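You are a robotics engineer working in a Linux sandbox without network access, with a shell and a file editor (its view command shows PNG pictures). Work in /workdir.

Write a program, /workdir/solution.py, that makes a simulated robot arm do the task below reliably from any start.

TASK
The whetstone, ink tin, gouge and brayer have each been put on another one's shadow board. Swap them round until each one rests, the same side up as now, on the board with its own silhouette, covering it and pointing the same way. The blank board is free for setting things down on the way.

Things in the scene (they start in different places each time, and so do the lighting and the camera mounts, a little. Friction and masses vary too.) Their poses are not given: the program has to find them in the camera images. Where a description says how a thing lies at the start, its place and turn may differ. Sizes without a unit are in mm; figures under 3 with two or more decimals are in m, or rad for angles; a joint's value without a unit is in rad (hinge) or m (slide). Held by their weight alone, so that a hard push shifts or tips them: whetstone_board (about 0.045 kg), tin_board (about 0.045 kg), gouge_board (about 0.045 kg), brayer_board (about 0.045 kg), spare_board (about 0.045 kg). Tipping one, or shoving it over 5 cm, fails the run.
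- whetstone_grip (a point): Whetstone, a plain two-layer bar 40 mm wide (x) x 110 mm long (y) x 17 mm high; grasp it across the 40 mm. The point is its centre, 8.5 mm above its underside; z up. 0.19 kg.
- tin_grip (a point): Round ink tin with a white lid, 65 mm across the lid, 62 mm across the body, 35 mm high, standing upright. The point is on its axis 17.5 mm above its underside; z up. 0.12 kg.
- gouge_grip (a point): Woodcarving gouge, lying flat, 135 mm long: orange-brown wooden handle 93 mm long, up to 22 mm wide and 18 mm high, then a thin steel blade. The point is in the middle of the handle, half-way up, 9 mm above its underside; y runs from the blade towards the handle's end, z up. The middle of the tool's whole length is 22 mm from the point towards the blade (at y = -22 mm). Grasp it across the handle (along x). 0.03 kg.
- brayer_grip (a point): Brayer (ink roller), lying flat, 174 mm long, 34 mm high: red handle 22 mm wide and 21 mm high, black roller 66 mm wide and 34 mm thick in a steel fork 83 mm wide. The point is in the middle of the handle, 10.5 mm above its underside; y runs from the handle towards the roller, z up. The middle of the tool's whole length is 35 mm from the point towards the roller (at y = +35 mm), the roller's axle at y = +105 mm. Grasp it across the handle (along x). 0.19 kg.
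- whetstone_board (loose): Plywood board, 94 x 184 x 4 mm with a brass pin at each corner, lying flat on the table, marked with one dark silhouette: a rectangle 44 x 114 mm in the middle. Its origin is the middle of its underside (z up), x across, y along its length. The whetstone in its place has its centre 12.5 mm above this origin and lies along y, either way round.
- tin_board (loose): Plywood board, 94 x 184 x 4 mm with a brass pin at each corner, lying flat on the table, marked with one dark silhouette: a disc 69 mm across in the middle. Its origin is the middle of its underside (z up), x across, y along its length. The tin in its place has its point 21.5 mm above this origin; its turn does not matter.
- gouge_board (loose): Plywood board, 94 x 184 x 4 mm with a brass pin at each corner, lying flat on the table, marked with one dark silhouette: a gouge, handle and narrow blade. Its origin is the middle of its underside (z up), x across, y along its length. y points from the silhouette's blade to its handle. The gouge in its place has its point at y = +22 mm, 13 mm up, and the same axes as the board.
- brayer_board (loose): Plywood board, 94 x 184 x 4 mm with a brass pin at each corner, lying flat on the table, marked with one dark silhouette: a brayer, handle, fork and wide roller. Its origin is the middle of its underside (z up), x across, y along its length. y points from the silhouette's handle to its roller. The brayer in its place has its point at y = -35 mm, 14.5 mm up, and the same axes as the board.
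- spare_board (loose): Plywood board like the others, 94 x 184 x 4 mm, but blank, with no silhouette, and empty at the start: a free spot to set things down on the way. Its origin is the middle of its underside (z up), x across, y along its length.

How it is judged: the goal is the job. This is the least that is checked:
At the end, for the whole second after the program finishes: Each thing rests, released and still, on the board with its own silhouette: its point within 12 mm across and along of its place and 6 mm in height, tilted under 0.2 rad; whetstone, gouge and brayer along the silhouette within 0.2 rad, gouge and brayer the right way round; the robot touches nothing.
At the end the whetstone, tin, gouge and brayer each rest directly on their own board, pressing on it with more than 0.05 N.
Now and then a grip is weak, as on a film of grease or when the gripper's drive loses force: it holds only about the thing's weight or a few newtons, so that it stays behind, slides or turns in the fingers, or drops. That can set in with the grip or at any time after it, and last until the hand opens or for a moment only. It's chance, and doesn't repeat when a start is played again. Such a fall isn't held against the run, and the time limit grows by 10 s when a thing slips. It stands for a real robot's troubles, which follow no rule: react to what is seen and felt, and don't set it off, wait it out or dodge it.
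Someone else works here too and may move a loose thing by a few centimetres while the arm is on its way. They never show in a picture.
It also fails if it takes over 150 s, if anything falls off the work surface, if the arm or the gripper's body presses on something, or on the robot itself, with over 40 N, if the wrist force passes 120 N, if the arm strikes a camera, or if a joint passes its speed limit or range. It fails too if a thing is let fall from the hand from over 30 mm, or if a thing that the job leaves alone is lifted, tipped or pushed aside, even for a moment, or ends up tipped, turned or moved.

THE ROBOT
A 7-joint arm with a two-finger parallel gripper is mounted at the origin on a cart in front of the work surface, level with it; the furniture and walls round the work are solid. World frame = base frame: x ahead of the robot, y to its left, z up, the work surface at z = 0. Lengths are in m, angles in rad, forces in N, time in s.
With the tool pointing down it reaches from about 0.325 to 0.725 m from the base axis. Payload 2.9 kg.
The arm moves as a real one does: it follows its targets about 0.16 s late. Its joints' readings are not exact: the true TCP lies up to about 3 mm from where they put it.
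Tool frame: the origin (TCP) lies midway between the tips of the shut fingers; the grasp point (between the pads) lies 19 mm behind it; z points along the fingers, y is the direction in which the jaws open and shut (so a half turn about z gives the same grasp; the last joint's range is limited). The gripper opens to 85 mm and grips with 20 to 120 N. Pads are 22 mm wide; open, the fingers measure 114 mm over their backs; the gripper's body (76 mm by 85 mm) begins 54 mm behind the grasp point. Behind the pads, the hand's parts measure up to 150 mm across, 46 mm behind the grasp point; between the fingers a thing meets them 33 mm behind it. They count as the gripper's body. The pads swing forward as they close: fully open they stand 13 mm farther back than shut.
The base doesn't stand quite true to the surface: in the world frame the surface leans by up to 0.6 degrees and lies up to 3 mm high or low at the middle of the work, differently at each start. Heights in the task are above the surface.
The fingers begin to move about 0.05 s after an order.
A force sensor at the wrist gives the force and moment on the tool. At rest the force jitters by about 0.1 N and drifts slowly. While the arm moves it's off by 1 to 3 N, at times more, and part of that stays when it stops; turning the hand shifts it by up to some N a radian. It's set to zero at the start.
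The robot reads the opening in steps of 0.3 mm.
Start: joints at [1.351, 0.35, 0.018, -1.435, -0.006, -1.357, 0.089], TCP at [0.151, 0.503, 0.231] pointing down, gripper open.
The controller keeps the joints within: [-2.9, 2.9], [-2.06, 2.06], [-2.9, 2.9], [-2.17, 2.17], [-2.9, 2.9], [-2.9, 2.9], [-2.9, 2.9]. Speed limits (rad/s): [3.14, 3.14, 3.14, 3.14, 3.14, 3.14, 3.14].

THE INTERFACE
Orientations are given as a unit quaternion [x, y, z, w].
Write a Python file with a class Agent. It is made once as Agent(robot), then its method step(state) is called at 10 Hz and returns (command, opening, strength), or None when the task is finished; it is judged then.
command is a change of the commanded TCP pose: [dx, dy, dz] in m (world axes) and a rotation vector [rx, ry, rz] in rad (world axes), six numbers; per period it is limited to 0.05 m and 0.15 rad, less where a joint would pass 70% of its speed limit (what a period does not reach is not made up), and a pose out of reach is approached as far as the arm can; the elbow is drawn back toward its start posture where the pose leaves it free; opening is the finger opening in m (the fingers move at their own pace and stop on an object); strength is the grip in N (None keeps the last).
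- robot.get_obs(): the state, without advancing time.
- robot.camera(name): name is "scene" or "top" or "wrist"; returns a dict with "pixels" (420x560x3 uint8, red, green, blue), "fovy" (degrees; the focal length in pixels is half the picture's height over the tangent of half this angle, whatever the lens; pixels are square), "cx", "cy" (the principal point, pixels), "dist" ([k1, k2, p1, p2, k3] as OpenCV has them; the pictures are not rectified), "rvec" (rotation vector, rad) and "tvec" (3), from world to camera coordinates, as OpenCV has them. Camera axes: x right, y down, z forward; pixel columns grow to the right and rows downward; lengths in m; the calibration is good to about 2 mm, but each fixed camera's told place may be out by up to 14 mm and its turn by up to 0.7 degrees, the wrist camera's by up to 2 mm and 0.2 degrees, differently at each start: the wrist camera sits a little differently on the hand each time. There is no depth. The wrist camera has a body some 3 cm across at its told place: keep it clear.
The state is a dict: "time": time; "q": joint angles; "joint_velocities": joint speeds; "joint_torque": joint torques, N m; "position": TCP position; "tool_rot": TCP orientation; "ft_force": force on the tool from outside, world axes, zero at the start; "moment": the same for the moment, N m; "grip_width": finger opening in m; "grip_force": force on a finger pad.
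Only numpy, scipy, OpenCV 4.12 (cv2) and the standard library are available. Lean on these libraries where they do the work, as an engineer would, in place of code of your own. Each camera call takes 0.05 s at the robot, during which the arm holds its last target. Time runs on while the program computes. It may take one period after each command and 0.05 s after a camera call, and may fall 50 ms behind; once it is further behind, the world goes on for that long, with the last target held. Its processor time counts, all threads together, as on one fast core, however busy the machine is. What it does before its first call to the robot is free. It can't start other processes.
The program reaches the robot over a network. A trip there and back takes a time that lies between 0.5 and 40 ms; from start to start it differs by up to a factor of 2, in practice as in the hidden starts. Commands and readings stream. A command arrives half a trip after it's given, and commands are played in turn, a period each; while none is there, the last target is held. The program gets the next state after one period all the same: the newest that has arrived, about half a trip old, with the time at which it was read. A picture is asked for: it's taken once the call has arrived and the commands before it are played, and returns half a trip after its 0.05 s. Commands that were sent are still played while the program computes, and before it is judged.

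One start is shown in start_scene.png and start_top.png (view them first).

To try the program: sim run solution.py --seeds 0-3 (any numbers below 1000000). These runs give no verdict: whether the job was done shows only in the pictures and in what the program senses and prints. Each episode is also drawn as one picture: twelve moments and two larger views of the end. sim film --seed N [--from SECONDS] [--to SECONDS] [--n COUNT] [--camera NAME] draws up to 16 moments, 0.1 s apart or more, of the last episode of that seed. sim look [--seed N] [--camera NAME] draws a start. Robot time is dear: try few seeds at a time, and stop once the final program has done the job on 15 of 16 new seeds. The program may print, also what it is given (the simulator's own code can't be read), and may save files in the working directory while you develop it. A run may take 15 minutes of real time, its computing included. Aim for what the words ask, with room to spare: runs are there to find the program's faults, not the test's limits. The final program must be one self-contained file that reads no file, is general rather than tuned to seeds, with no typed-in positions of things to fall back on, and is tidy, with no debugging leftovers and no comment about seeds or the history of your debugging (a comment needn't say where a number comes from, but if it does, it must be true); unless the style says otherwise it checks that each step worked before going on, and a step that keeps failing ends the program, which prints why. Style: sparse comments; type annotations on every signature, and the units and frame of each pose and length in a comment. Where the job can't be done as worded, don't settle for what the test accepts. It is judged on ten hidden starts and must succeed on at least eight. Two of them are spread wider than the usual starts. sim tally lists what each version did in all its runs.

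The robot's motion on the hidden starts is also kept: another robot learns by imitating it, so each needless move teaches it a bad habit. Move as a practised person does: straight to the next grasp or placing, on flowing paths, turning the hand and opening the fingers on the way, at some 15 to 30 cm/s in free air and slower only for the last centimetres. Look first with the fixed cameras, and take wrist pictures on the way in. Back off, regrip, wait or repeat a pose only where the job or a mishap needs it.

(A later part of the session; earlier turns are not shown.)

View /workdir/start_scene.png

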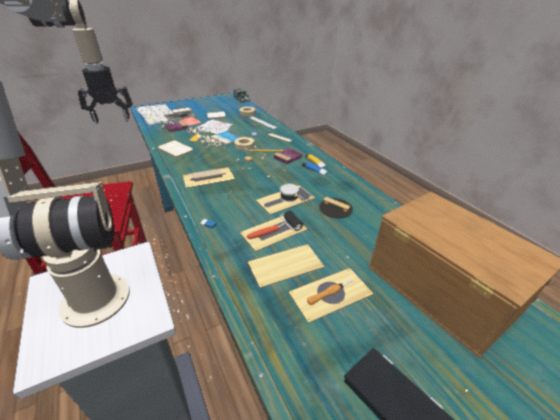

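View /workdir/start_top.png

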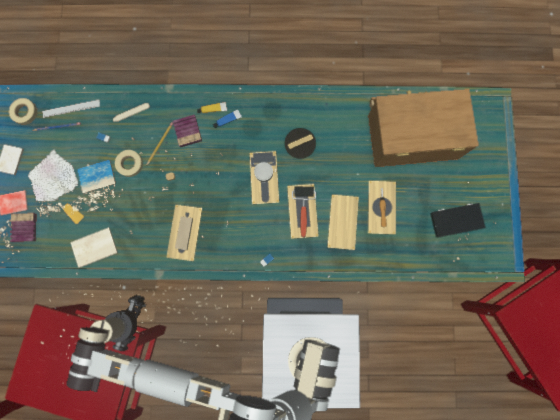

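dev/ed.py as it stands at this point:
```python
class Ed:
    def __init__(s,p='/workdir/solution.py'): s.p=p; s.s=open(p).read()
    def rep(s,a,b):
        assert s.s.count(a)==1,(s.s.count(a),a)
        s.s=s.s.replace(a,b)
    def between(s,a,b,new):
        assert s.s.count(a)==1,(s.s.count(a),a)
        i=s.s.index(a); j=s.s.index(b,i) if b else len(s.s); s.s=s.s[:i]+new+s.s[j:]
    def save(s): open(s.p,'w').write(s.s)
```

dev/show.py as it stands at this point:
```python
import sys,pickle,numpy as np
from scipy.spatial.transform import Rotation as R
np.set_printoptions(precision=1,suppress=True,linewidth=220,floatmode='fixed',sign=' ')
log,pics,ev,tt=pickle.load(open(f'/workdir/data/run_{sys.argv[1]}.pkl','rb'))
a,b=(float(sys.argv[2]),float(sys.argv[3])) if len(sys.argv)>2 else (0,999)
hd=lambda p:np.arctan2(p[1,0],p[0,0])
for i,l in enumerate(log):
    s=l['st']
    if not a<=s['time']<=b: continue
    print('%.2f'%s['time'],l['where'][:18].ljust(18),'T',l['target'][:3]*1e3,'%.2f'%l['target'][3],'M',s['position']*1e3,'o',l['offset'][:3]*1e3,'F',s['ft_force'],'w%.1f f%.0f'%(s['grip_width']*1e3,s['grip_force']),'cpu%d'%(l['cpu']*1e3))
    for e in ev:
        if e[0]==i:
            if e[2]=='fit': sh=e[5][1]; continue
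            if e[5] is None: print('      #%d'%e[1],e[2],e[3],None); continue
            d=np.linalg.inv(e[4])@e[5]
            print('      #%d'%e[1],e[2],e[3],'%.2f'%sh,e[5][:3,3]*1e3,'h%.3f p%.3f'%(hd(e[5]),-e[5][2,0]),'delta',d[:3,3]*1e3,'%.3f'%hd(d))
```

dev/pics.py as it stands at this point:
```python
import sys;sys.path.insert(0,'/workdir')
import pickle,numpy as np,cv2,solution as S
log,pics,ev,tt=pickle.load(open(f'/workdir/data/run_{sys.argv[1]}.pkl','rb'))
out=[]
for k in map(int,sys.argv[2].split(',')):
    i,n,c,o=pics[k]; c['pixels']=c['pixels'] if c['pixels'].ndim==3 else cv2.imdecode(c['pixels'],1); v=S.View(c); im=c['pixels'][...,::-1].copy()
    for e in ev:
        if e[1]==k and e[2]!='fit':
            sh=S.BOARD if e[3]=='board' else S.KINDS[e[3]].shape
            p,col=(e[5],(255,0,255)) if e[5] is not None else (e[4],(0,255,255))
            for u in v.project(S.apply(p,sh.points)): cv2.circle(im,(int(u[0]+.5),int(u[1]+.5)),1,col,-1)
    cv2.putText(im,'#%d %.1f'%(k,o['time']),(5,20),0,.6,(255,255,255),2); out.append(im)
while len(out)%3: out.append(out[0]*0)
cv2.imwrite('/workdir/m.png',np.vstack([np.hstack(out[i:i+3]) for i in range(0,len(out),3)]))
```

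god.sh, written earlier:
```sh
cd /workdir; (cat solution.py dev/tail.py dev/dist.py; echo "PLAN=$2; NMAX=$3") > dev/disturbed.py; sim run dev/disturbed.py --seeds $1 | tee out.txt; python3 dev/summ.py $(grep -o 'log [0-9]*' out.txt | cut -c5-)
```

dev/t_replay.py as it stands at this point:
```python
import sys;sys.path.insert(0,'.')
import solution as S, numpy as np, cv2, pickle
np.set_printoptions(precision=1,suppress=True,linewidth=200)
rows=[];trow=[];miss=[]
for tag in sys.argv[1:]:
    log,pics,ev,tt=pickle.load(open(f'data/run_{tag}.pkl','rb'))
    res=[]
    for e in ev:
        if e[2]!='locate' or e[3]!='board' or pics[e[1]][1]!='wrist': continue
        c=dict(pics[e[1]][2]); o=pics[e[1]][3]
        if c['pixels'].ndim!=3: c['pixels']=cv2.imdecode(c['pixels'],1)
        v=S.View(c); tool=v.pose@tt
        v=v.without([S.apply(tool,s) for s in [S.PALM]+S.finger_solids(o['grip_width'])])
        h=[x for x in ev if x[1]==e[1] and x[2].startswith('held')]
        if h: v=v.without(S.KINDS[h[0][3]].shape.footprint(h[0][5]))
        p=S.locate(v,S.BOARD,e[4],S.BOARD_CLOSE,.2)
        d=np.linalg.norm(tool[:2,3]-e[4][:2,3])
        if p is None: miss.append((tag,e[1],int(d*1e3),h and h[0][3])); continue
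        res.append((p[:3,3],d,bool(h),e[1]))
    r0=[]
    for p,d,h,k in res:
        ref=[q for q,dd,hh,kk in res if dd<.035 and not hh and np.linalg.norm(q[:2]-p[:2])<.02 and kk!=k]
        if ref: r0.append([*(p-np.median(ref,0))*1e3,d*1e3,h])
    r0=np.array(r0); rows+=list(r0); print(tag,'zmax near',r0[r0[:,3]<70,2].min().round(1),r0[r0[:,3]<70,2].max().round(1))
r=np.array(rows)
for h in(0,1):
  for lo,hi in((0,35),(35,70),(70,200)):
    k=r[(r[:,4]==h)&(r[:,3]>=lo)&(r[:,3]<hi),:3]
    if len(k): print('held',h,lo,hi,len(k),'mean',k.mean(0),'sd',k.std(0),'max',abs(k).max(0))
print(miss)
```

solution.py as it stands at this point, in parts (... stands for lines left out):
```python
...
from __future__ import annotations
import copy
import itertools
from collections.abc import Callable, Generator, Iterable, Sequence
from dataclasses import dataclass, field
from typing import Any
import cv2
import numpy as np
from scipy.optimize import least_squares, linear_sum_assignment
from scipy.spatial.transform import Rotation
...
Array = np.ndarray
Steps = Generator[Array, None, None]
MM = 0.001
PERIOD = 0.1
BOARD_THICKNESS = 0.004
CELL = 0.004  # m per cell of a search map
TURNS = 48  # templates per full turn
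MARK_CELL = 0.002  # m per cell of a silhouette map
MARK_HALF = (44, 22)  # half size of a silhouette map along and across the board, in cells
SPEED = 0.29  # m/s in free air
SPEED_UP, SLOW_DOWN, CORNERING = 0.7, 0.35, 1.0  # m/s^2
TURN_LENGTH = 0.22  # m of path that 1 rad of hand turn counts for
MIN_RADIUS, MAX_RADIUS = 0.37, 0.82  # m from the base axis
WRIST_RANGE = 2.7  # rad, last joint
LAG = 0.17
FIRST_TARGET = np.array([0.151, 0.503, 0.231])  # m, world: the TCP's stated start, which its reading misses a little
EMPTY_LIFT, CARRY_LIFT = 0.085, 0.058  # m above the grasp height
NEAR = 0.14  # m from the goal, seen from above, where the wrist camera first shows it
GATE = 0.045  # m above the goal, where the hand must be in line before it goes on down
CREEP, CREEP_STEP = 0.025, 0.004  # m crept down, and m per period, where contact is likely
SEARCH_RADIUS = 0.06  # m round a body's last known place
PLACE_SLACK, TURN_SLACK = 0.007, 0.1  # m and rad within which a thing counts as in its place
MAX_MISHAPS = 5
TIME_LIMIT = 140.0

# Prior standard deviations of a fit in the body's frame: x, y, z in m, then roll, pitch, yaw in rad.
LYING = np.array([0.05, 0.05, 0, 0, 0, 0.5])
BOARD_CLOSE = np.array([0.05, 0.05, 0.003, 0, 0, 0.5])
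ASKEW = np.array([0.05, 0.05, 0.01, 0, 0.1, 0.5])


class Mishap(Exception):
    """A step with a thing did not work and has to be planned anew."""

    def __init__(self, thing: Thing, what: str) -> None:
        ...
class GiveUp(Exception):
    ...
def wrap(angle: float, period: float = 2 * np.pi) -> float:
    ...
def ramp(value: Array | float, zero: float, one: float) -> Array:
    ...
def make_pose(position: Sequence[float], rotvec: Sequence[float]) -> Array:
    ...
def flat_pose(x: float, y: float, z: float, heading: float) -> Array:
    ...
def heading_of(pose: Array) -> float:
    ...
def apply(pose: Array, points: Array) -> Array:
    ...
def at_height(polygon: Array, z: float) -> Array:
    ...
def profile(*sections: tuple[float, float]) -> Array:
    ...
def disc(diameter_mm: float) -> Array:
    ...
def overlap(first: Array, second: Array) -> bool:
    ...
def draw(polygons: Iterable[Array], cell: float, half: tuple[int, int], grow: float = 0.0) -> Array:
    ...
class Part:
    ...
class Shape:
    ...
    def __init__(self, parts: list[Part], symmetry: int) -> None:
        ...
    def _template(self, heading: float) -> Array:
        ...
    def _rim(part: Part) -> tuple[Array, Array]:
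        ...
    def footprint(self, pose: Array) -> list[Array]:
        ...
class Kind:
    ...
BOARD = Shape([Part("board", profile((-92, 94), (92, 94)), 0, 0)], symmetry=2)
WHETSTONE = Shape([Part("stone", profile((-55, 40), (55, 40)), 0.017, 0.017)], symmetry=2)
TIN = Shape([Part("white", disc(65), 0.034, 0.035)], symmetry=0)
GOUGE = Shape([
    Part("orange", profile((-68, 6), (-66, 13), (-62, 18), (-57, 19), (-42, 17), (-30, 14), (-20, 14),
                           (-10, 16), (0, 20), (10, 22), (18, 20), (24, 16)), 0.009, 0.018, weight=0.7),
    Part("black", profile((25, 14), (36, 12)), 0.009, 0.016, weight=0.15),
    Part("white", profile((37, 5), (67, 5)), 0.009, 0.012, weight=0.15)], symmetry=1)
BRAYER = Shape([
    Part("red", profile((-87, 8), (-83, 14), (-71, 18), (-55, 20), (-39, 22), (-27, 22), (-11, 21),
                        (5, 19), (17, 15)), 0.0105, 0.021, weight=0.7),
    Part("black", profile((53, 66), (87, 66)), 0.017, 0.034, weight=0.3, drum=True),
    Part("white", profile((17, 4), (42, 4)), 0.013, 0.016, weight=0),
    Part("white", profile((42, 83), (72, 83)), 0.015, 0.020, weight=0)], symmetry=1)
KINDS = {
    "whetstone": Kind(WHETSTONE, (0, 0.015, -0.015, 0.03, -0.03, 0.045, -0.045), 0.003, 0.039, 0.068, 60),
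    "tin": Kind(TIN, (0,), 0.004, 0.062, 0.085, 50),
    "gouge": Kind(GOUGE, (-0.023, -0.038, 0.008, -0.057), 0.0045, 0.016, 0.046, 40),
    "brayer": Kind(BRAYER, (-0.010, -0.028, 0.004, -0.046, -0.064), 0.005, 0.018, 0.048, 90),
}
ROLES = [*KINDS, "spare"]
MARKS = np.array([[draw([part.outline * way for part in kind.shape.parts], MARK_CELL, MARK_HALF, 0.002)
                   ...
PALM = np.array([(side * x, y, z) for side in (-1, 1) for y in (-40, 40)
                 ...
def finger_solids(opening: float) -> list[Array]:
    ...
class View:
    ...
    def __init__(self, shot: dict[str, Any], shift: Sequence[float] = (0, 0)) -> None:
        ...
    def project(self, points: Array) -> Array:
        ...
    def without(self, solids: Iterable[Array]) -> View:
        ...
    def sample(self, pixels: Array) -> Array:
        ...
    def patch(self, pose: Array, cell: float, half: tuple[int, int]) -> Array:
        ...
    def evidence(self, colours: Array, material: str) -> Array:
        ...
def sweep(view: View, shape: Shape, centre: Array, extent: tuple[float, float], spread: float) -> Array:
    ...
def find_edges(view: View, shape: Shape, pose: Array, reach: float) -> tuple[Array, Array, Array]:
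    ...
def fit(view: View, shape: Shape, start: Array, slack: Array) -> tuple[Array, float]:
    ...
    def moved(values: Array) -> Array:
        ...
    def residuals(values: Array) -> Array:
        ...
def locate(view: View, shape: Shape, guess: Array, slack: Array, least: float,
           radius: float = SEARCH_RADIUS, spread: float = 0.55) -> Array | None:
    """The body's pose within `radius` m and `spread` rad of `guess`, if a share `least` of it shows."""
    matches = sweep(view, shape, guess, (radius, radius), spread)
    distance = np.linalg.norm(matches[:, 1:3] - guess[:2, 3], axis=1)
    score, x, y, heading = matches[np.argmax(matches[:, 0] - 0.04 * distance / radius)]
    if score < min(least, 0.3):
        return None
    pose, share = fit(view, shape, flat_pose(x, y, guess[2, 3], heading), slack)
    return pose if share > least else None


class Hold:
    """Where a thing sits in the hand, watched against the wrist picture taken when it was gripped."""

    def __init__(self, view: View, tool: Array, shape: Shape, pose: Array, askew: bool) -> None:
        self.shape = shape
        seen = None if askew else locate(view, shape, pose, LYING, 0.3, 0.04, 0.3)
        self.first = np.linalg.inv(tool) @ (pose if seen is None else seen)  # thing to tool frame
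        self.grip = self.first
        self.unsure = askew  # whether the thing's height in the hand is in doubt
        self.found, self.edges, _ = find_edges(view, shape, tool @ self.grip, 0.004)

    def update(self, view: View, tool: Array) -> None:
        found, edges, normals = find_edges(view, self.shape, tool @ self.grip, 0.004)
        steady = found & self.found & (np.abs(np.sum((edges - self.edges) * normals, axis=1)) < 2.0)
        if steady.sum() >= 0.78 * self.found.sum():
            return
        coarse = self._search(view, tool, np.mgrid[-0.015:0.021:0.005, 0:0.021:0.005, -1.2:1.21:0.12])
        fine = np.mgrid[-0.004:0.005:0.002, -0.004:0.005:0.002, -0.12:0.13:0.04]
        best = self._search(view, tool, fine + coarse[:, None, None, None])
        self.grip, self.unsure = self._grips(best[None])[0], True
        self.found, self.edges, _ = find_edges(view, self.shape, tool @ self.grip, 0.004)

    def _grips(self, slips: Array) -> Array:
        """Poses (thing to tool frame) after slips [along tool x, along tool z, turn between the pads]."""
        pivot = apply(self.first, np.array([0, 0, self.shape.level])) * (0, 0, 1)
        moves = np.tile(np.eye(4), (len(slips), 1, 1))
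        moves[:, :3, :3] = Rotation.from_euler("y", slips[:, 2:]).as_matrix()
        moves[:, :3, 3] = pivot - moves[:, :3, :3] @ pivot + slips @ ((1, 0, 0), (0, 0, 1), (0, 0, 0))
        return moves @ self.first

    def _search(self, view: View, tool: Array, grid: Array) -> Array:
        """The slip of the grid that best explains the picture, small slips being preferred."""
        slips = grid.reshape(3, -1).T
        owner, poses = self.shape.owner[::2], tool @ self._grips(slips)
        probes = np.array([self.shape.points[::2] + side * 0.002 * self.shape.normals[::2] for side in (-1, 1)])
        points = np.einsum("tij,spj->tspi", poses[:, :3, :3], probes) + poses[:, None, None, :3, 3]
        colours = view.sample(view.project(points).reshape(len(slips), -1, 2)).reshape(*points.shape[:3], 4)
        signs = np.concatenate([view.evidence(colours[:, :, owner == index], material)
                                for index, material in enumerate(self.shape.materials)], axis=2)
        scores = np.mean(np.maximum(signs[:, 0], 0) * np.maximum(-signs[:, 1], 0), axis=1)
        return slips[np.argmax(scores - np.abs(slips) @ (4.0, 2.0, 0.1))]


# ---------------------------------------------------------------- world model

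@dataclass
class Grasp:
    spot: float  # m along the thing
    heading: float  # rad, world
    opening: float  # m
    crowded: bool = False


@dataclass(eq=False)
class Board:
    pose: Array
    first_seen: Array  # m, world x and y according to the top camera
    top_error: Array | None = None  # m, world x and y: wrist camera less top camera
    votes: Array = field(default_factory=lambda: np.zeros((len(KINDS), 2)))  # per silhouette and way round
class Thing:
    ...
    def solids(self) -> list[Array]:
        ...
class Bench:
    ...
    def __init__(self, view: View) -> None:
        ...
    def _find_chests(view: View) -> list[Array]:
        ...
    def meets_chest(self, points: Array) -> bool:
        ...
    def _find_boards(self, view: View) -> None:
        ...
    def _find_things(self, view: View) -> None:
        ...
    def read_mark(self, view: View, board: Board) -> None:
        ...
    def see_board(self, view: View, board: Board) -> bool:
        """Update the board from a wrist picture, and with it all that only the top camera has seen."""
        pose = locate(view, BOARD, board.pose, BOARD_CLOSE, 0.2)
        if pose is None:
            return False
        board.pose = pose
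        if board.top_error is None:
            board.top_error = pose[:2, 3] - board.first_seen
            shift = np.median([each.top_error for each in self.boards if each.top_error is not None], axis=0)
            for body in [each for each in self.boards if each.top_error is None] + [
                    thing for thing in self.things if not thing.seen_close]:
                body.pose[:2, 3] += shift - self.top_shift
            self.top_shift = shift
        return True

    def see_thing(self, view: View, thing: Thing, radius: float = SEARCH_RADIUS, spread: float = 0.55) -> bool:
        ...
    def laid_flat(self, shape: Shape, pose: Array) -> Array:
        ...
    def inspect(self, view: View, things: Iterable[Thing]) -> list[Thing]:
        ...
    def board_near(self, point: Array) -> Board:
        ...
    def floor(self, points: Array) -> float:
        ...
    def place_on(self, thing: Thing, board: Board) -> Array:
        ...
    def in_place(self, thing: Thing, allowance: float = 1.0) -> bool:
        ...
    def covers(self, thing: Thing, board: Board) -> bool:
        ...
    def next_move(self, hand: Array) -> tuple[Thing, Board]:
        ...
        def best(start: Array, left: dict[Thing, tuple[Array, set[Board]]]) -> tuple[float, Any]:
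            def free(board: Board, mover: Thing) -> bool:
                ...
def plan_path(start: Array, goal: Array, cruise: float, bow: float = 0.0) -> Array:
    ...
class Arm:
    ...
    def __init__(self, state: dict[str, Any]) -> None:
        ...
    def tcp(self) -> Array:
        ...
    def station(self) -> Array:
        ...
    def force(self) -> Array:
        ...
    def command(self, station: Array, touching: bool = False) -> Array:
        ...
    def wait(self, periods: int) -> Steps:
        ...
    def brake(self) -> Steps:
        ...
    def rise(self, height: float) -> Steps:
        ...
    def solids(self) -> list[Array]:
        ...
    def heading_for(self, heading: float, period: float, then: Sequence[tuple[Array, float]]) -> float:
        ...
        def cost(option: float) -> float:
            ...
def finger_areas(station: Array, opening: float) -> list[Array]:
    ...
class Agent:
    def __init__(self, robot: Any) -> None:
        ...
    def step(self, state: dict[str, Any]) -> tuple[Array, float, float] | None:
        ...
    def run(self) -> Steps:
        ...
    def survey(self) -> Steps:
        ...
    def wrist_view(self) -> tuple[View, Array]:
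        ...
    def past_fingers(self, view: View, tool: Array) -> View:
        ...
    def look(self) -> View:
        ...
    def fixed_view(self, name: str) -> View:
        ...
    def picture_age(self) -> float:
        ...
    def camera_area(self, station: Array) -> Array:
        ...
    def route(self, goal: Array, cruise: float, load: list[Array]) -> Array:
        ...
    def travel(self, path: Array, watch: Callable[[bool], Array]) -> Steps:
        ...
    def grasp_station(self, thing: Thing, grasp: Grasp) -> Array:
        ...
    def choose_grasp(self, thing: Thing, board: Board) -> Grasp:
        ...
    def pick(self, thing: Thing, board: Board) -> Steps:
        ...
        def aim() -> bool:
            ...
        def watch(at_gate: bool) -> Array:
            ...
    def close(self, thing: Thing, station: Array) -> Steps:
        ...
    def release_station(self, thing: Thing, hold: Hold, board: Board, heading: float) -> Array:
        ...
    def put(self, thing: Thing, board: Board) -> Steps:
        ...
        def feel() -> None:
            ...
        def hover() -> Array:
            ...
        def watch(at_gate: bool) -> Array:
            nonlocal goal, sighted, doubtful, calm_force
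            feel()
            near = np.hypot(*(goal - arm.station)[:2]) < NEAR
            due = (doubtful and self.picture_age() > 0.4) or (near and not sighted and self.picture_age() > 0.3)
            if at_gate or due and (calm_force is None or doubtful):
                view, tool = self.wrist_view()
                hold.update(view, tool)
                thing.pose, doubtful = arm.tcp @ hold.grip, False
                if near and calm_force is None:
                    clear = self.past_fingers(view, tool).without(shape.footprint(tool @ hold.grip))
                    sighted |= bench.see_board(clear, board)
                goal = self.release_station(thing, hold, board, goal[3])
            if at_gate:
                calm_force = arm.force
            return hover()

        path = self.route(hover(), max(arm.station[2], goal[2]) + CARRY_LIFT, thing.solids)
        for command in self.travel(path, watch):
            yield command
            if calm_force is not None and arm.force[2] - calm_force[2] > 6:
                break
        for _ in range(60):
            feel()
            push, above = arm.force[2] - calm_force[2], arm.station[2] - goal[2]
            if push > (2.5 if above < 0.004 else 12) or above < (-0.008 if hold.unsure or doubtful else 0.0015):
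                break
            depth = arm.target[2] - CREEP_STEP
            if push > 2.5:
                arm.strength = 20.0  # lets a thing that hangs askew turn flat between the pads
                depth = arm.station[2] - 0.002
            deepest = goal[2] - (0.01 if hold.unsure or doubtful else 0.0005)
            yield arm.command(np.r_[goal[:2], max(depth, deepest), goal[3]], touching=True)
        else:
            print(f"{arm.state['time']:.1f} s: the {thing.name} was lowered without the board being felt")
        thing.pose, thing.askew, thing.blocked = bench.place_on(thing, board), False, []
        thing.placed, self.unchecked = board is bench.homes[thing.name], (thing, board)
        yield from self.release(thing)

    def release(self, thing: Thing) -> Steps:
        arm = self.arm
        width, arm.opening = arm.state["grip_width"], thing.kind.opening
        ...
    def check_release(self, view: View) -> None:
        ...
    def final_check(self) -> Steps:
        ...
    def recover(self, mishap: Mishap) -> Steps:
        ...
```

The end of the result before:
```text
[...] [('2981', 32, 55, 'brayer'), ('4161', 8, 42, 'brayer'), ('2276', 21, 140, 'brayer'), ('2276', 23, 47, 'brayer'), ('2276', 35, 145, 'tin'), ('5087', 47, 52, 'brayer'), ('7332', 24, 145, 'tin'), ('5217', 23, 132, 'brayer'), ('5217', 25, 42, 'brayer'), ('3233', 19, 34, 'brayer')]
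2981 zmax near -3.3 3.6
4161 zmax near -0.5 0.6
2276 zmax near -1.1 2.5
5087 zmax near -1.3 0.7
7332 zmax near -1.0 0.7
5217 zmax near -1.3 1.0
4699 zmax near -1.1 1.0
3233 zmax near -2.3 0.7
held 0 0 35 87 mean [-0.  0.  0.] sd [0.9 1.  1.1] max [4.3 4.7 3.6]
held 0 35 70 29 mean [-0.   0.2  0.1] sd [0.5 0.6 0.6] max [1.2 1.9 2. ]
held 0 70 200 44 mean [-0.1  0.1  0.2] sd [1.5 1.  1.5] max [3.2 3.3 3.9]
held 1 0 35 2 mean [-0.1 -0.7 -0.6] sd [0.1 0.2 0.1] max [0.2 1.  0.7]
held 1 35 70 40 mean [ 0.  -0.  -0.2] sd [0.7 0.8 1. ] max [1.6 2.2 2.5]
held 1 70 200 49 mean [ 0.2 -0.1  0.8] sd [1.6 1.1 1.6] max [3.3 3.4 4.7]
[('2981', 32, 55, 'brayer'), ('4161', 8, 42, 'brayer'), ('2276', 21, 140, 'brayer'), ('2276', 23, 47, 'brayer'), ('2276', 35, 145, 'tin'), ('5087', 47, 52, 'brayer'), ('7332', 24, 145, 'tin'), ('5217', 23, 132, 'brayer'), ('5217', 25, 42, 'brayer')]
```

```bash
cd /workdir; python3 - <<'E'
import sys;sys.path.insert(0,'dev')
from ed import Ed
e=Ed()
e.rep('''        pose = locate(view, BOARD, board.pose, BOARD_CLOSE, 0.2)
        if pose is None:
            return False
        board.pose = pose
''','''        along, across = np.abs(apply(np.linalg.inv(board.pose), view.pose[:3, 3])[:2])
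        aside = max(across, abs(along - 0.08))
        pose = locate(view, BOARD, board.pose, HEIGHT_TOO if aside < board.aside + 0.01 else LYING, 0.2)
        if pose is None:
            return False
        board.pose, board.aside = pose, min(aside, board.aside)
''')
e.rep("BOARD_CLOSE = ","HEIGHT_TOO = ")
e.rep("    votes: Array = field","    aside: float = np.inf  # m off the board's middle of the wrist picture that gave its height\n    votes: Array = field")
e.between("        for _ in range(60):\n            feel()","        thing.pose, thing.askew, thing.blocked",'''        for count in range(60):
            feel()
            push, error = arm.force[2] - calm_force[2], arm.station - goal
            by_feel = hold.unsure or doubtful
            in_line = np.hypot(*error[:2]) < 0.0035 or count > 7
            if push > (2.5 if error[2] < 0.004 else 12) or (in_line and error[2] < (-0.008 if by_feel else 0.0015)):
                break
            depth = arm.target[2] - CREEP_STEP
            if push > 2.5:
                arm.strength = 20.0  # lets a thing that hangs askew turn flat between the pads
                depth = arm.station[2] - 0.002
            depth = max(depth, goal[2] - (0.01 if by_feel else 0.0005))
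            yield arm.command(np.r_[goal[:2], depth, goal[3]], touching=push > 1.5)
''')
e.save()
t=Ed('dev/t_replay.py'); t.rep("BOARD_CLOSE","HEIGHT_TOO"); t.save()
E
bash dev/god.sh 13-14 "[('pick','belief',0.10),('put','belief',0.12),('pick','belief',0.035),('put','drop',0.5),None,('put','drop','on'),None,('put','drop','on')]" 8
```

```text
seed 13: ran (37.99 s, 0.49 s of it while the program computed)
  peaks (forces smoothed over 0.04 s; joint_speed as a share of its limit): {'wrist_N': 17.03, 'joint_speed': 0.91}
  printed:
    2.2 FAKE belief brayer 4.7
    11.3 FAKE belief whetstone 0.7
    14.8 FAKE belief gouge 4.9
    21.3 FAKE drop tin
    21.6 s: the tin slipped out of the fingers
    29.0 FAKE drop brayer
    done: every thing lies on its own silhouette
    log 0615
seed 14: ran (35.56 s, 0.59 s of it while the program computed)
  peaks (forces smoothed over 0.04 s; joint_speed as a share of its limit): {'wrist_N': 26.3, 'joint_speed': 0.24}
  printed:
    1.8 FAKE belief gouge 2.3
    10.8 FAKE belief tin 4.2
    14.1 FAKE belief brayer 4.4
    22.2 FAKE drop whetstone
    22.5 s: the whetstone slipped out of the fingers
    done: every thing lies on its own silhouette
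    log 9536
seed 13 drawn, picture: /workdir/pics/film_18_13.png
seed 14 drawn, picture: /workdir/pics/film_18_14.png
2 run
== 0615 36.3s 52 pics; offset [ 4.7 -2.0  0.1] nominal [ 6.1 -1.9  0.2]
  2.6 #3 wrist JUMP brayer 0.99 [  8.4  34.4   0.0] -0.21 hand dist 23
  11.3 #15 wrist JUMP board 0.93 [-28.9 -18.1   0.0] -0.20 hand dist 101
  14.9 #20 wrist JUMP gouge 0.94 [  2.1  34.7   0.0] -0.19 hand dist 23
  21.4 #32 held39 tin 0.26 [ 0.0  0.0 -7.0] pitch -0.00
  29.1 #45 held91 brayer 0.59 [ 0.4 -0.0 -4.6] pitch -0.04
  29.4 #46 held95 brayer 0.14 [-18.5   0.2 -27.3] pitch 0.50
  36.3 #49 top locate board NONE run
  36.3 #49 top locate board NONE run
  36.3 #49 top locate board NONE run
  36.3 #49 top locate board NONE run
  placed b(4,0,0.00) w(2,3,0.00) g(1,2,-0.00) t(-0,-1,0.00) b(2,1,-0.05) T:w(1,3,-0.01)
  force [('3.7', 'put', 15), ('3.6', 'put', 12), ('17.9', 'put/release', 11), ('10.5', 'put', 10)]
  21.4 weak z65 55/61 55/61 0/65 0/59 0/44 0/42 0/57 0/72 0/84 0/85
  29.1 weak z68 88/16 88/16 5/20 92/16 88/16 88/16 88/16 88/16 88/16 88/16
== 9536 33.7s 52 pics; offset [-0.5 -0.1  1.1] nominal [ 0.3 -0.5 -0.0]
  2.1 #3 wrist JUMP gouge 0.72 [ 17.0 -29.0   0.0] -0.19 hand dist 32
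  10.8 #15 wrist JUMP board 0.70 [ 25.5  26.1   0.0] -0.20 hand dist 91
  14.3 #20 wrist JUMP brayer 0.96 [ 17.0  30.5   0.0] -0.20 hand dist 10
  16.0 #24 wrist locate board NONE put
  22.3 #31 held58 whetstone 0.48 [ 2.0 -0.0 -5.9] pitch -0.12
  23.2 #32 wrist JUMP whetstone 0.89 [  6.2 -38.0   0.7] 0.00 hand dist 99
  31.0 #45 held71 gouge 0.75 [-3.0 -0.0  2.0] pitch 0.00
  placed g(1,0,-0.01) t(3,2,0.00) b(1,4,-0.00) w(1,-1,0.06) g(1,1,0.00) T:w(1,-3,0.03) T:t(6,4,0.00) T:b(1,3,-0.01)
  force [('32.8', 'l_check/rise', 23), ('32.7', 'put/release', 23), ('14.9', 'put', 13), ('15.1', 'put', 12)]
  22.3 weak z64 66/38 66/38 0/42 0/37 0/21 0/20 0/35 0/50 0/64 0/68
```

```bash
cd /workdir; python3 - <<'E'
import pickle,numpy as np
np.set_printoptions(precision=2,suppress=True,linewidth=200)
log,pics,ev,tt=pickle.load(open('data/run_0615.pkl','rb'))
for l in log:
    v=l['st']['joint_velocities']
    if abs(v).max()>.8: print('%.2f'%l['st']['time'],l['where'],v,l['st']['q'],l['r'][0]*1e3)
E
python3 dev/show.py 0615 28.6 36.5 | cut -c1-170; python3 dev/pics.py 0615 44,45,46,47,48,49
```

View /workdir/m.png

```text
28.66 put                T [ 526.6 -154.2   66.5] -0.18 M [ 524.3 -226.1   66.5] o [ 5.2 -1.3  0.6] F [ 1.5 -0.0 -2.1] w16.3 f88 cpu0
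28.76 put                T [ 528.3 -125.7   66.5] -0.16 M [ 526.2 -198.0   67.7] o [ 5.3 -1.3  0.6] F [ 0.4 -0.7 -3.2] w16.3 f88 cpu0
28.86 put                T [530.0 -97.1  66.5] -0.15 M [ 527.9 -169.4   68.0] o [ 5.4 -1.3  0.7] F [ 0.3  0.0 -1.6] w16.3 f88 cpu0
28.96 put                T [531.7 -68.5  66.5] -0.13 M [ 529.5 -140.8   68.1] o [ 5.4 -1.3  0.7] F [ 0.3  0.7 -1.9] w16.3 f88 cpu0
29.06 put                T [533.4 -39.9  71.6] -0.11 M [ 531.2 -112.0   68.2] o [ 5.5 -1.3  0.8] F [-0.0  0.3 -0.7] w20.2 f5 cpu215
      #45 held91 brayer 0.59 [ 540.6 -115.1   57.5] h-0.145 p-0.040 delta [ 0.4 -0.0 -4.6] 0.000
29.21 put                T [535.1 -11.5  76.6] -0.09 M [534.2 -70.2  69.0] o [ 5.6 -1.3  0.8] F [ 0.0  2.0 -2.3] w16.3 f92 cpu0
29.31 put                T [ 536.7   14.1   78.3] -0.08 M [535.5 -51.2  71.5] o [ 5.7 -1.3  0.9] F [ 1.1 -0.6 -3.1] w16.0 f88 cpu0
29.41 put                T [ 540.5   35.7   84.6] -0.07 M [536.6 -28.4  75.5] o [ 5.8 -1.3  0.9] F [ 0.8 -0.8 -1.7] w16.0 f88 cpu244
      #46 held95 brayer 0.14 [527.5 -29.1  42.0] h-0.095 p0.493 delta [-18.5   0.2 -27.3] 0.002
      #46 locate board 0.63 [ 550.1   59.1    2.4] h-0.040 p-0.000 delta [ 1.4  0.3  0.0] -0.003
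29.61 put                T [ 543.6   35.6   98.9] -0.07 M [ 536.7   14.4   77.7] o [ 5.7 -1.3  0.8] F [ 0.8 -1.1 -2.3] w16.0 f88 cpu55
      #47 held86 brayer 0.90 [ 527.6   13.4   44.3] h-0.050 p0.496 delta [-18.5   0.2 -27.3] 0.002
      #47 locate board 0.51 [ 549.5   59.0    2.4] h-0.039 p-0.000 delta [-0.6 -0.1  0.0] 0.001
29.76 put                T [ 547.0   35.4  113.9] -0.07 M [ 538.0   25.7   83.2] o [ 5.4 -1.5  0.6] F [ 0.4  0.7 -1.8] w16.0 f88 cpu0
29.86 put                T [ 550.7   51.3  116.1] -0.06 M [ 541.0   35.2   93.0] o [ 5.2 -1.5  0.6] F [ 0.7  0.7 -2.4] w16.0 f88 cpu0
29.96 put                T [ 552.9   59.0  110.2] -0.05 M [ 545.4   37.6  105.4] o [ 5.2 -1.3  0.5] F [ 0.7 -0.2 -0.5] w16.0 f88 cpu0
30.06 put                T [ 553.8   60.4  101.9] -0.05 M [ 549.6   39.4  112.4] o [ 5.4 -1.3  0.5] F [ 0.5 -1.8 -2.6] w16.0 f88 cpu0
30.16 put                T [ 554.1   60.4   94.7] -0.05 M [ 552.8   49.3  114.4] o [ 5.5 -1.4  0.5] F [ 1.3 -0.8 -1.2] w16.0 f88 cpu0
30.26 put                T [ 554.2   60.4   90.2] -0.05 M [ 552.5   62.2  108.2] o [ 5.4 -1.3  0.5] F [-0.3  1.5 -2.3] w16.0 f88 cpu0
30.36 put                T [ 554.2   60.4   87.8] -0.05 M [ 555.8   63.8  102.0] o [ 5.6 -1.0  0.6] F [ 0.7  0.4 -2.2] w16.0 f88 cpu0
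30.46 put                T [ 554.0   60.4   83.8] -0.05 M [ 556.3   61.9   95.9] o [ 6.0 -0.8  0.6] F [ 0.8 -0.2 -2.6] w16.0 f88 cpu0
30.56 put                T [ 554.0   60.4   79.8] -0.05 M [ 555.5   60.4   91.0] o [ 6.1 -0.9  0.7] F [ 1.0 -0.1 -2.3] w16.0 f88 cpu1
30.66 put                T [ 554.0   60.4   75.8] -0.05 M [ 554.9   59.3   86.6] o [ 6.2 -1.1  0.7] F [ 0.5  0.4 -1.9] w16.0 f88 cpu0
30.76 put                T [ 554.0   60.4   71.8] -0.05 M [ 554.4   58.8   82.3] o [ 6.2 -1.3  0.7] F [ 0.8 -0.4 -1.9] w16.0 f88 cpu0
30.86 put                T [ 554.0   60.4   67.8] -0.05 M [ 554.1   58.6   78.1] o [ 6.2 -1.6  0.7] F [ 0.7 -0.3 -2.4] w16.0 f88 cpu0
30.96 put                T [ 554.0   60.4   63.8] -0.05 M [ 553.7   59.2   74.0] o [ 6.1 -1.7  0.6] F [-0.0  0.3 -1.1] w16.0 f88 cpu0
31.06 put                T [ 554.0   60.4   68.5] -0.05 M [ 553.9   60.0   70.5] o [ 6.1 -1.7  0.6] F [-0.7 -0.1  2.6] w16.0 f88 cpu0
31.16 put                T [ 554.0   60.4   65.6] -0.05 M [ 553.7   60.9   67.6] o [ 6.1 -1.7  0.6] F [-0.9 -0.1  3.6] w16.0 f87 cpu0
31.26 put                T [ 554.0   60.4   65.6] -0.05 M [ 553.7   60.8   67.6] o [ 6.1 -1.7  0.6] F [-0.8 -0.2  3.7] w16.0 f87 cpu0
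31.36 put                T [ 554.0   60.4   65.0] -0.05 M [ 553.8   60.8   67.0] o [ 6.1 -1.7  0.6] F [-1.1  0.2  4.3] w16.0 f87 cpu0
31.46 put                T [ 554.0   60.4   64.3] -0.05 M [ 554.0   60.7   66.3] o [ 6.1 -1.7  0.6] F [-1.2  0.3  4.7] w16.0 f87 cpu0
31.56 put                T [ 554.0   60.4   63.5] -0.05 M [ 553.6   60.6   65.5] o [ 6.1 -1.7  0.6] F [-1.8  0.7  5.5] w16.0 f87 cpu0
31.66 put                T [ 554.0   60.4   62.8] -0.05 M [ 553.7   60.5   64.8] o [ 6.1 -1.7  0.6] F [-1.3  0.4  5.4] w16.0 f87 cpu0
31.76 put                T [ 554.0   60.4   62.2] -0.05 M [ 553.7   60.4   64.2] o [ 6.1 -1.7  0.6] F [-1.2  0.4  5.6] w16.0 f87 cpu0
31.86 put                T [ 554.0   60.4   61.5] -0.05 M [ 553.8   60.4   63.5] o [ 6.1 -1.7  0.6] F [-1.4  0.5  6.0] w16.0 f87 cpu1
31.96 put                T [ 554.0   60.4   60.9] -0.05 M [ 553.8   60.4   62.9] o [ 6.1 -1.7  0.6] F [-1.3  0.6  6.4] w16.0 f87 cpu0
32.06 put                T [ 554.0   60.4   60.4] -0.05 M [ 553.9   60.3   62.4] o [ 6.1 -1.7  0.6] F [-1.3  0.4  6.6] w16.0 f87 cpu0
32.16 put                T [ 554.0   60.4   59.8] -0.05 M [ 553.9   60.3   61.8] o [ 6.1 -1.7  0.6] F [-1.6  0.8  7.1] w16.0 f87 cpu0
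32.26 put                T [ 554.0   60.4   59.1] -0.05 M [ 554.0   60.6   61.1] o [ 6.1 -1.7  0.6] F [-1.2  0.8  6.4] w16.0 f86 cpu0
32.36 put                T [ 554.0   60.4   58.5] -0.05 M [ 554.0   60.5   60.5] o [ 6.1 -1.7  0.6] F [-1.1  1.1  6.6] w16.0 f86 cpu0
32.46 put                T [ 554.0   60.4   58.0] -0.05 M [ 554.1   60.6   60.0] o [ 6.1 -1.7  0.6] F [-1.3  1.0  6.6] w16.0 f85 cpu0
32.56 put                T [ 554.0   60.4   57.4] -0.05 M [ 554.0   60.6   59.4] o [ 6.1 -1.7  0.6] F [-1.1  1.1  7.0] w16.0 f85 cpu0
32.66 put                T [ 554.0   60.4   56.9] -0.05 M [ 554.0   60.5   58.9] o [ 6.1 -1.7  0.6] F [-1.9  1.0  7.4] w16.0 f85 cpu0
32.76 put                T [ 554.0   60.4   56.2] -0.05 M [ 553.8   60.4   58.2] o [ 6.1 -1.7  0.6] F [-2.1  0.9  6.5] w16.0 f84 cpu0
32.86 put                T [ 554.0   60.4   55.6] -0.05 M [ 553.8   60.3   57.6] o [ 6.1 -1.7  0.6] F [-1.3  0.4  6.5] w16.0 f84 cpu1
32.96 put                T [ 554.0   60.4   55.0] -0.05 M [ 553.9   60.3   57.0] o [ 6.1 -1.7  0.6] F [-1.3  0.4  6.1] w16.0 f84 cpu0
33.06 put                T [ 554.0   60.4   54.3] -0.05 M [ 553.9   60.4   56.3] o [ 6.1 -1.7  0.6] F [-1.6  0.7  6.6] w16.0 f84 cpu0
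33.16 put                T [ 554.0   60.4   53.7] -0.05 M [ 553.9   60.4   55.7] o [ 6.1 -1.7  0.6] F [-1.4  0.9  6.6] w16.0 f84 cpu0
33.26 put                T [ 554.0   60.4   53.2] -0.05 M [ 554.0   60.4   55.2] o [ 6.1 -1.7  0.6] F [-1.6  0.8  6.9] w16.0 f84 cpu0
33.36 put                T [ 554.0   60.4   52.6] -0.05 M [ 554.0   60.4   54.6] o [ 6.1 -1.7  0.6] F [-1.5  0.6  6.8] w16.0 f84 cpu1
33.46 put                T [ 554.0   60.4   52.1] -0.05 M [ 554.1   60.3   54.1] o [ 6.1 -1.7  0.6] F [-1.4  0.6  6.6] w16.0 f83 cpu0
33.56 put                T [ 554.0   60.4   51.5] -0.05 M [ 553.9   60.4   53.5] o [ 6.1 -1.7  0.6] F [-1.9  0.7  6.8] w16.0 f83 cpu0
33.66 put                T [ 554.0   60.4   51.0] -0.05 M [ 554.0   60.4   53.0] o [ 6.1 -1.7  0.6] F [-1.9  0.5  6.8] w16.0 f83 cpu0
33.76 put                T [ 554.0   60.4   50.4] -0.05 M [ 553.8   60.3   52.4] o [ 6.1 -1.7  0.6] F [-2.3  0.8  7.2] w16.0 f83 cpu0
33.86 put                T [ 554.0   60.4   49.7] -0.05 M [ 553.8   60.4   51.7] o [ 6.1 -1.7  0.6] F [-1.9  0.7  7.1] w16.0 f82 cpu0
33.96 put                T [ 554.0   60.4   49.2] -0.05 M [ 554.0   60.3   51.2] o [ 6.1 -1.7  0.6] F [-1.5  0.7  7.0] w16.0 f82 cpu0
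34.06 put                T [ 554.0   60.4   48.6] -0.05 M [ 554.0   60.2   50.6] o [ 6.1 -1.7  0.6] F [-1.7  0.8  7.2] w16.0 f82 cpu0
34.16 put                T [ 554.0   60.4   48.1] -0.05 M [ 554.1   60.2   50.1] o [ 6.1 -1.7  0.6] F [-1.9  0.7  7.4] w16.0 f82 cpu0
34.26 put                T [ 554.0   60.4   47.5] -0.05 M [ 554.0   60.3   49.5] o [ 6.1 -1.7  0.6] F [-1.8  1.0  7.1] w16.0 f82 cpu0
34.36 put                T [ 554.0   60.4   47.0] -0.05 M [ 554.1   60.2   49.0] o [ 6.1 -1.7  0.6] F [-1.9  0.9  7.4] w16.0 f82 cpu0
34.46 put                T [ 554.0   60.4   46.5] -0.05 M [ 554.2   60.2   48.5] o [ 6.1 -1.7  0.6] F [-1.9  0.8  7.5] w16.0 f82 cpu0
34.56 put                T [ 554.0   60.4   46.0] -0.05 M [ 554.0   60.2   48.0] o [ 6.1 -1.7  0.6] F [-2.2  0.9  7.1] w16.0 f82 cpu1
34.66 put                T [ 554.0   60.4   45.4] -0.05 M [ 553.8   60.3   47.4] o [ 6.1 -1.7  0.6] F [-2.4  0.8  7.3] w16.0 f82 cpu0
34.76 put                T [ 554.0   60.4   44.9] -0.05 M [ 554.2   60.2   46.9] o [ 6.1 -1.7  0.6] F [-1.9  0.9  6.7] w16.0 f82 cpu0
34.86 put                T [ 554.0   60.4   44.3] -0.05 M [ 554.0   60.2   46.3] o [ 6.1 -1.7  0.6] F [-2.2  1.0  7.4] w16.0 f82 cpu0
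34.96 put                T [ 554.0   60.4   43.8] -0.05 M [ 554.1   60.1   45.8] o [ 6.1 -1.7  0.6] F [-1.9  0.9  7.2] w16.0 f82 cpu1
35.06 put                T [ 554.0   60.4   43.3] -0.05 M [ 554.2   60.2   45.3] o [ 6.1 -1.7  0.6] F [-1.7  0.8  7.0] w16.0 f82 cpu0
35.16 put                T [ 554.0   60.4   42.8] -0.05 M [ 554.1   60.2   44.8] o [ 6.1 -1.7  0.6] F [-2.0  0.9  7.5] w16.0 f82 cpu0
35.26 put                T [ 554.0   60.4   42.3] -0.05 M [ 554.3   60.2   44.3] o [ 6.1 -1.7  0.6] F [-1.7  0.9  7.2] w16.0 f82 cpu0
35.36 put                T [ 554.0   60.4   41.7] -0.05 M [ 554.2   60.3   43.7] o [ 6.1 -1.7  0.6] F [-1.6  0.7  6.8] w16.0 f82 cpu0
35.46 put/release        T [ 554.0   60.4   42.7] -0.05 M [ 554.0   60.3   43.2] o [ 6.1 -1.7  0.6] F [-2.0  0.8  7.0] w16.0 f81 cpu0
35.56 final_check/rise   T [ 554.0   60.4   45.3] -0.05 M [ 553.9   60.4   42.2] o [ 6.1 -1.7  0.6] F [ 0.7  0.4  0.1] w22.0 f0 cpu1
35.66 final_check/rise   T [ 554.0   60.4   53.1] -0.05 M [ 553.5   60.3   41.7] o [ 6.0 -1.7  0.6] F [ 0.8  0.3  0.3] w36.8 f0 cpu0
35.76 final_check/rise   T [ 554.0   60.4   64.3] -0.05 M [ 552.5   60.3   41.7] o [ 5.7 -1.7  0.3] F [ 0.8  0.2  0.5] w47.8 f0 cpu0
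35.86 final_check/rise   T [ 554.0   60.4   73.3] -0.05 M [ 549.1   59.6   44.2] o [ 4.9 -1.9  0.2] F [-0.8  0.4 -1.0] w48.1 f0 cpu0
35.96 final_check/rise   T [ 554.0   60.4   79.8] -0.05 M [ 551.1   59.6   54.9] o [ 4.6 -2.0  0.2] F [ 0.4 -0.2 -0.8] w48.1 f0 cpu1
36.06 final_check/rise   T [ 554.0   60.4   83.3] -0.05 M [ 553.1   59.9   66.0] o [ 4.6 -2.0  0.2] F [ 1.0 -0.2 -0.1] w48.1 f0 cpu0
36.16 final_check/rise   T [ 554.0   60.4   85.0] -0.05 M [ 554.1   60.1   74.6] o [ 4.7 -2.0  0.1] F [ 0.7  1.1  0.3] w48.1 f0 cpu0
36.26 run                T [ 554.0   60.4   85.0] -0.05 M [ 554.5   60.1   80.2] o [ 4.7 -2.0  0.1] F [ 0.4  0.6  0.1] w48.1 f0 cpu303
      #48 locate board 0.69 [ 550.7   58.7    2.6] h-0.030 p-0.000 delta [ 1.3 -0.3  0.3] 0.010
      #48 locate brayer 0.95 [ 552.5   59.3    2.6] h-0.075 p-0.000 delta [ 3.0  0.4  0.0] -0.036
      #49 locate board 1.00 [ 502.5  333.9    3.2] h-0.064 p-0.000 delta [ 0.6  1.4  0.0] 0.013
      #49 locate whetstone 0.99 [ 503.9  336.9    3.2] h-0.071 p-0.000 delta [-0.3  1.5  0.0] 0.004
      #49 locate board None
      #49 locate board None
      #49 locate board None
      #49 locate board None
```

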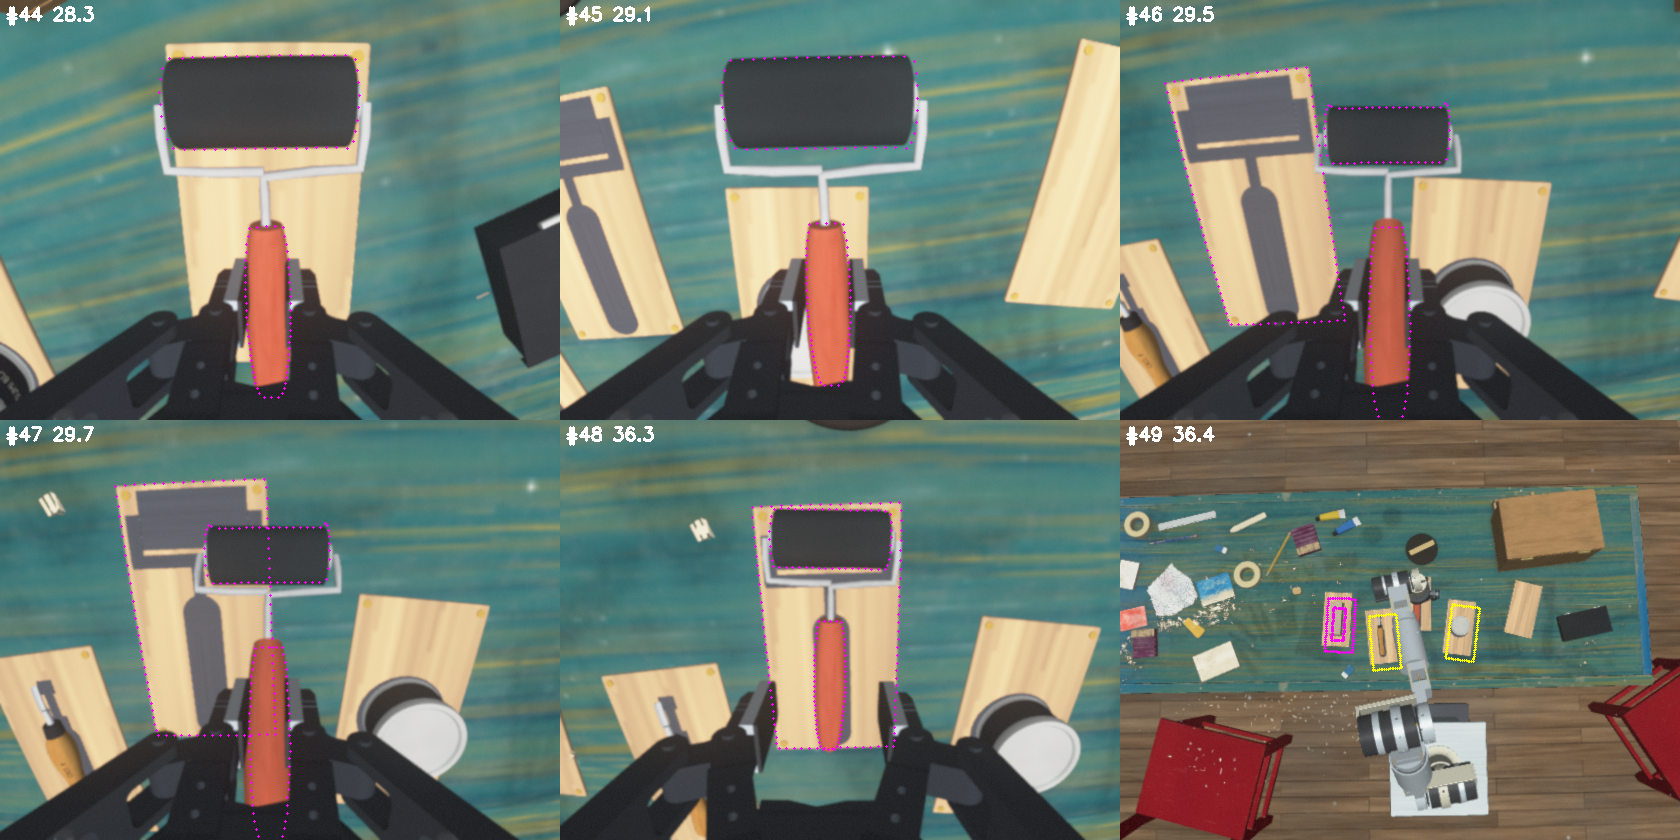

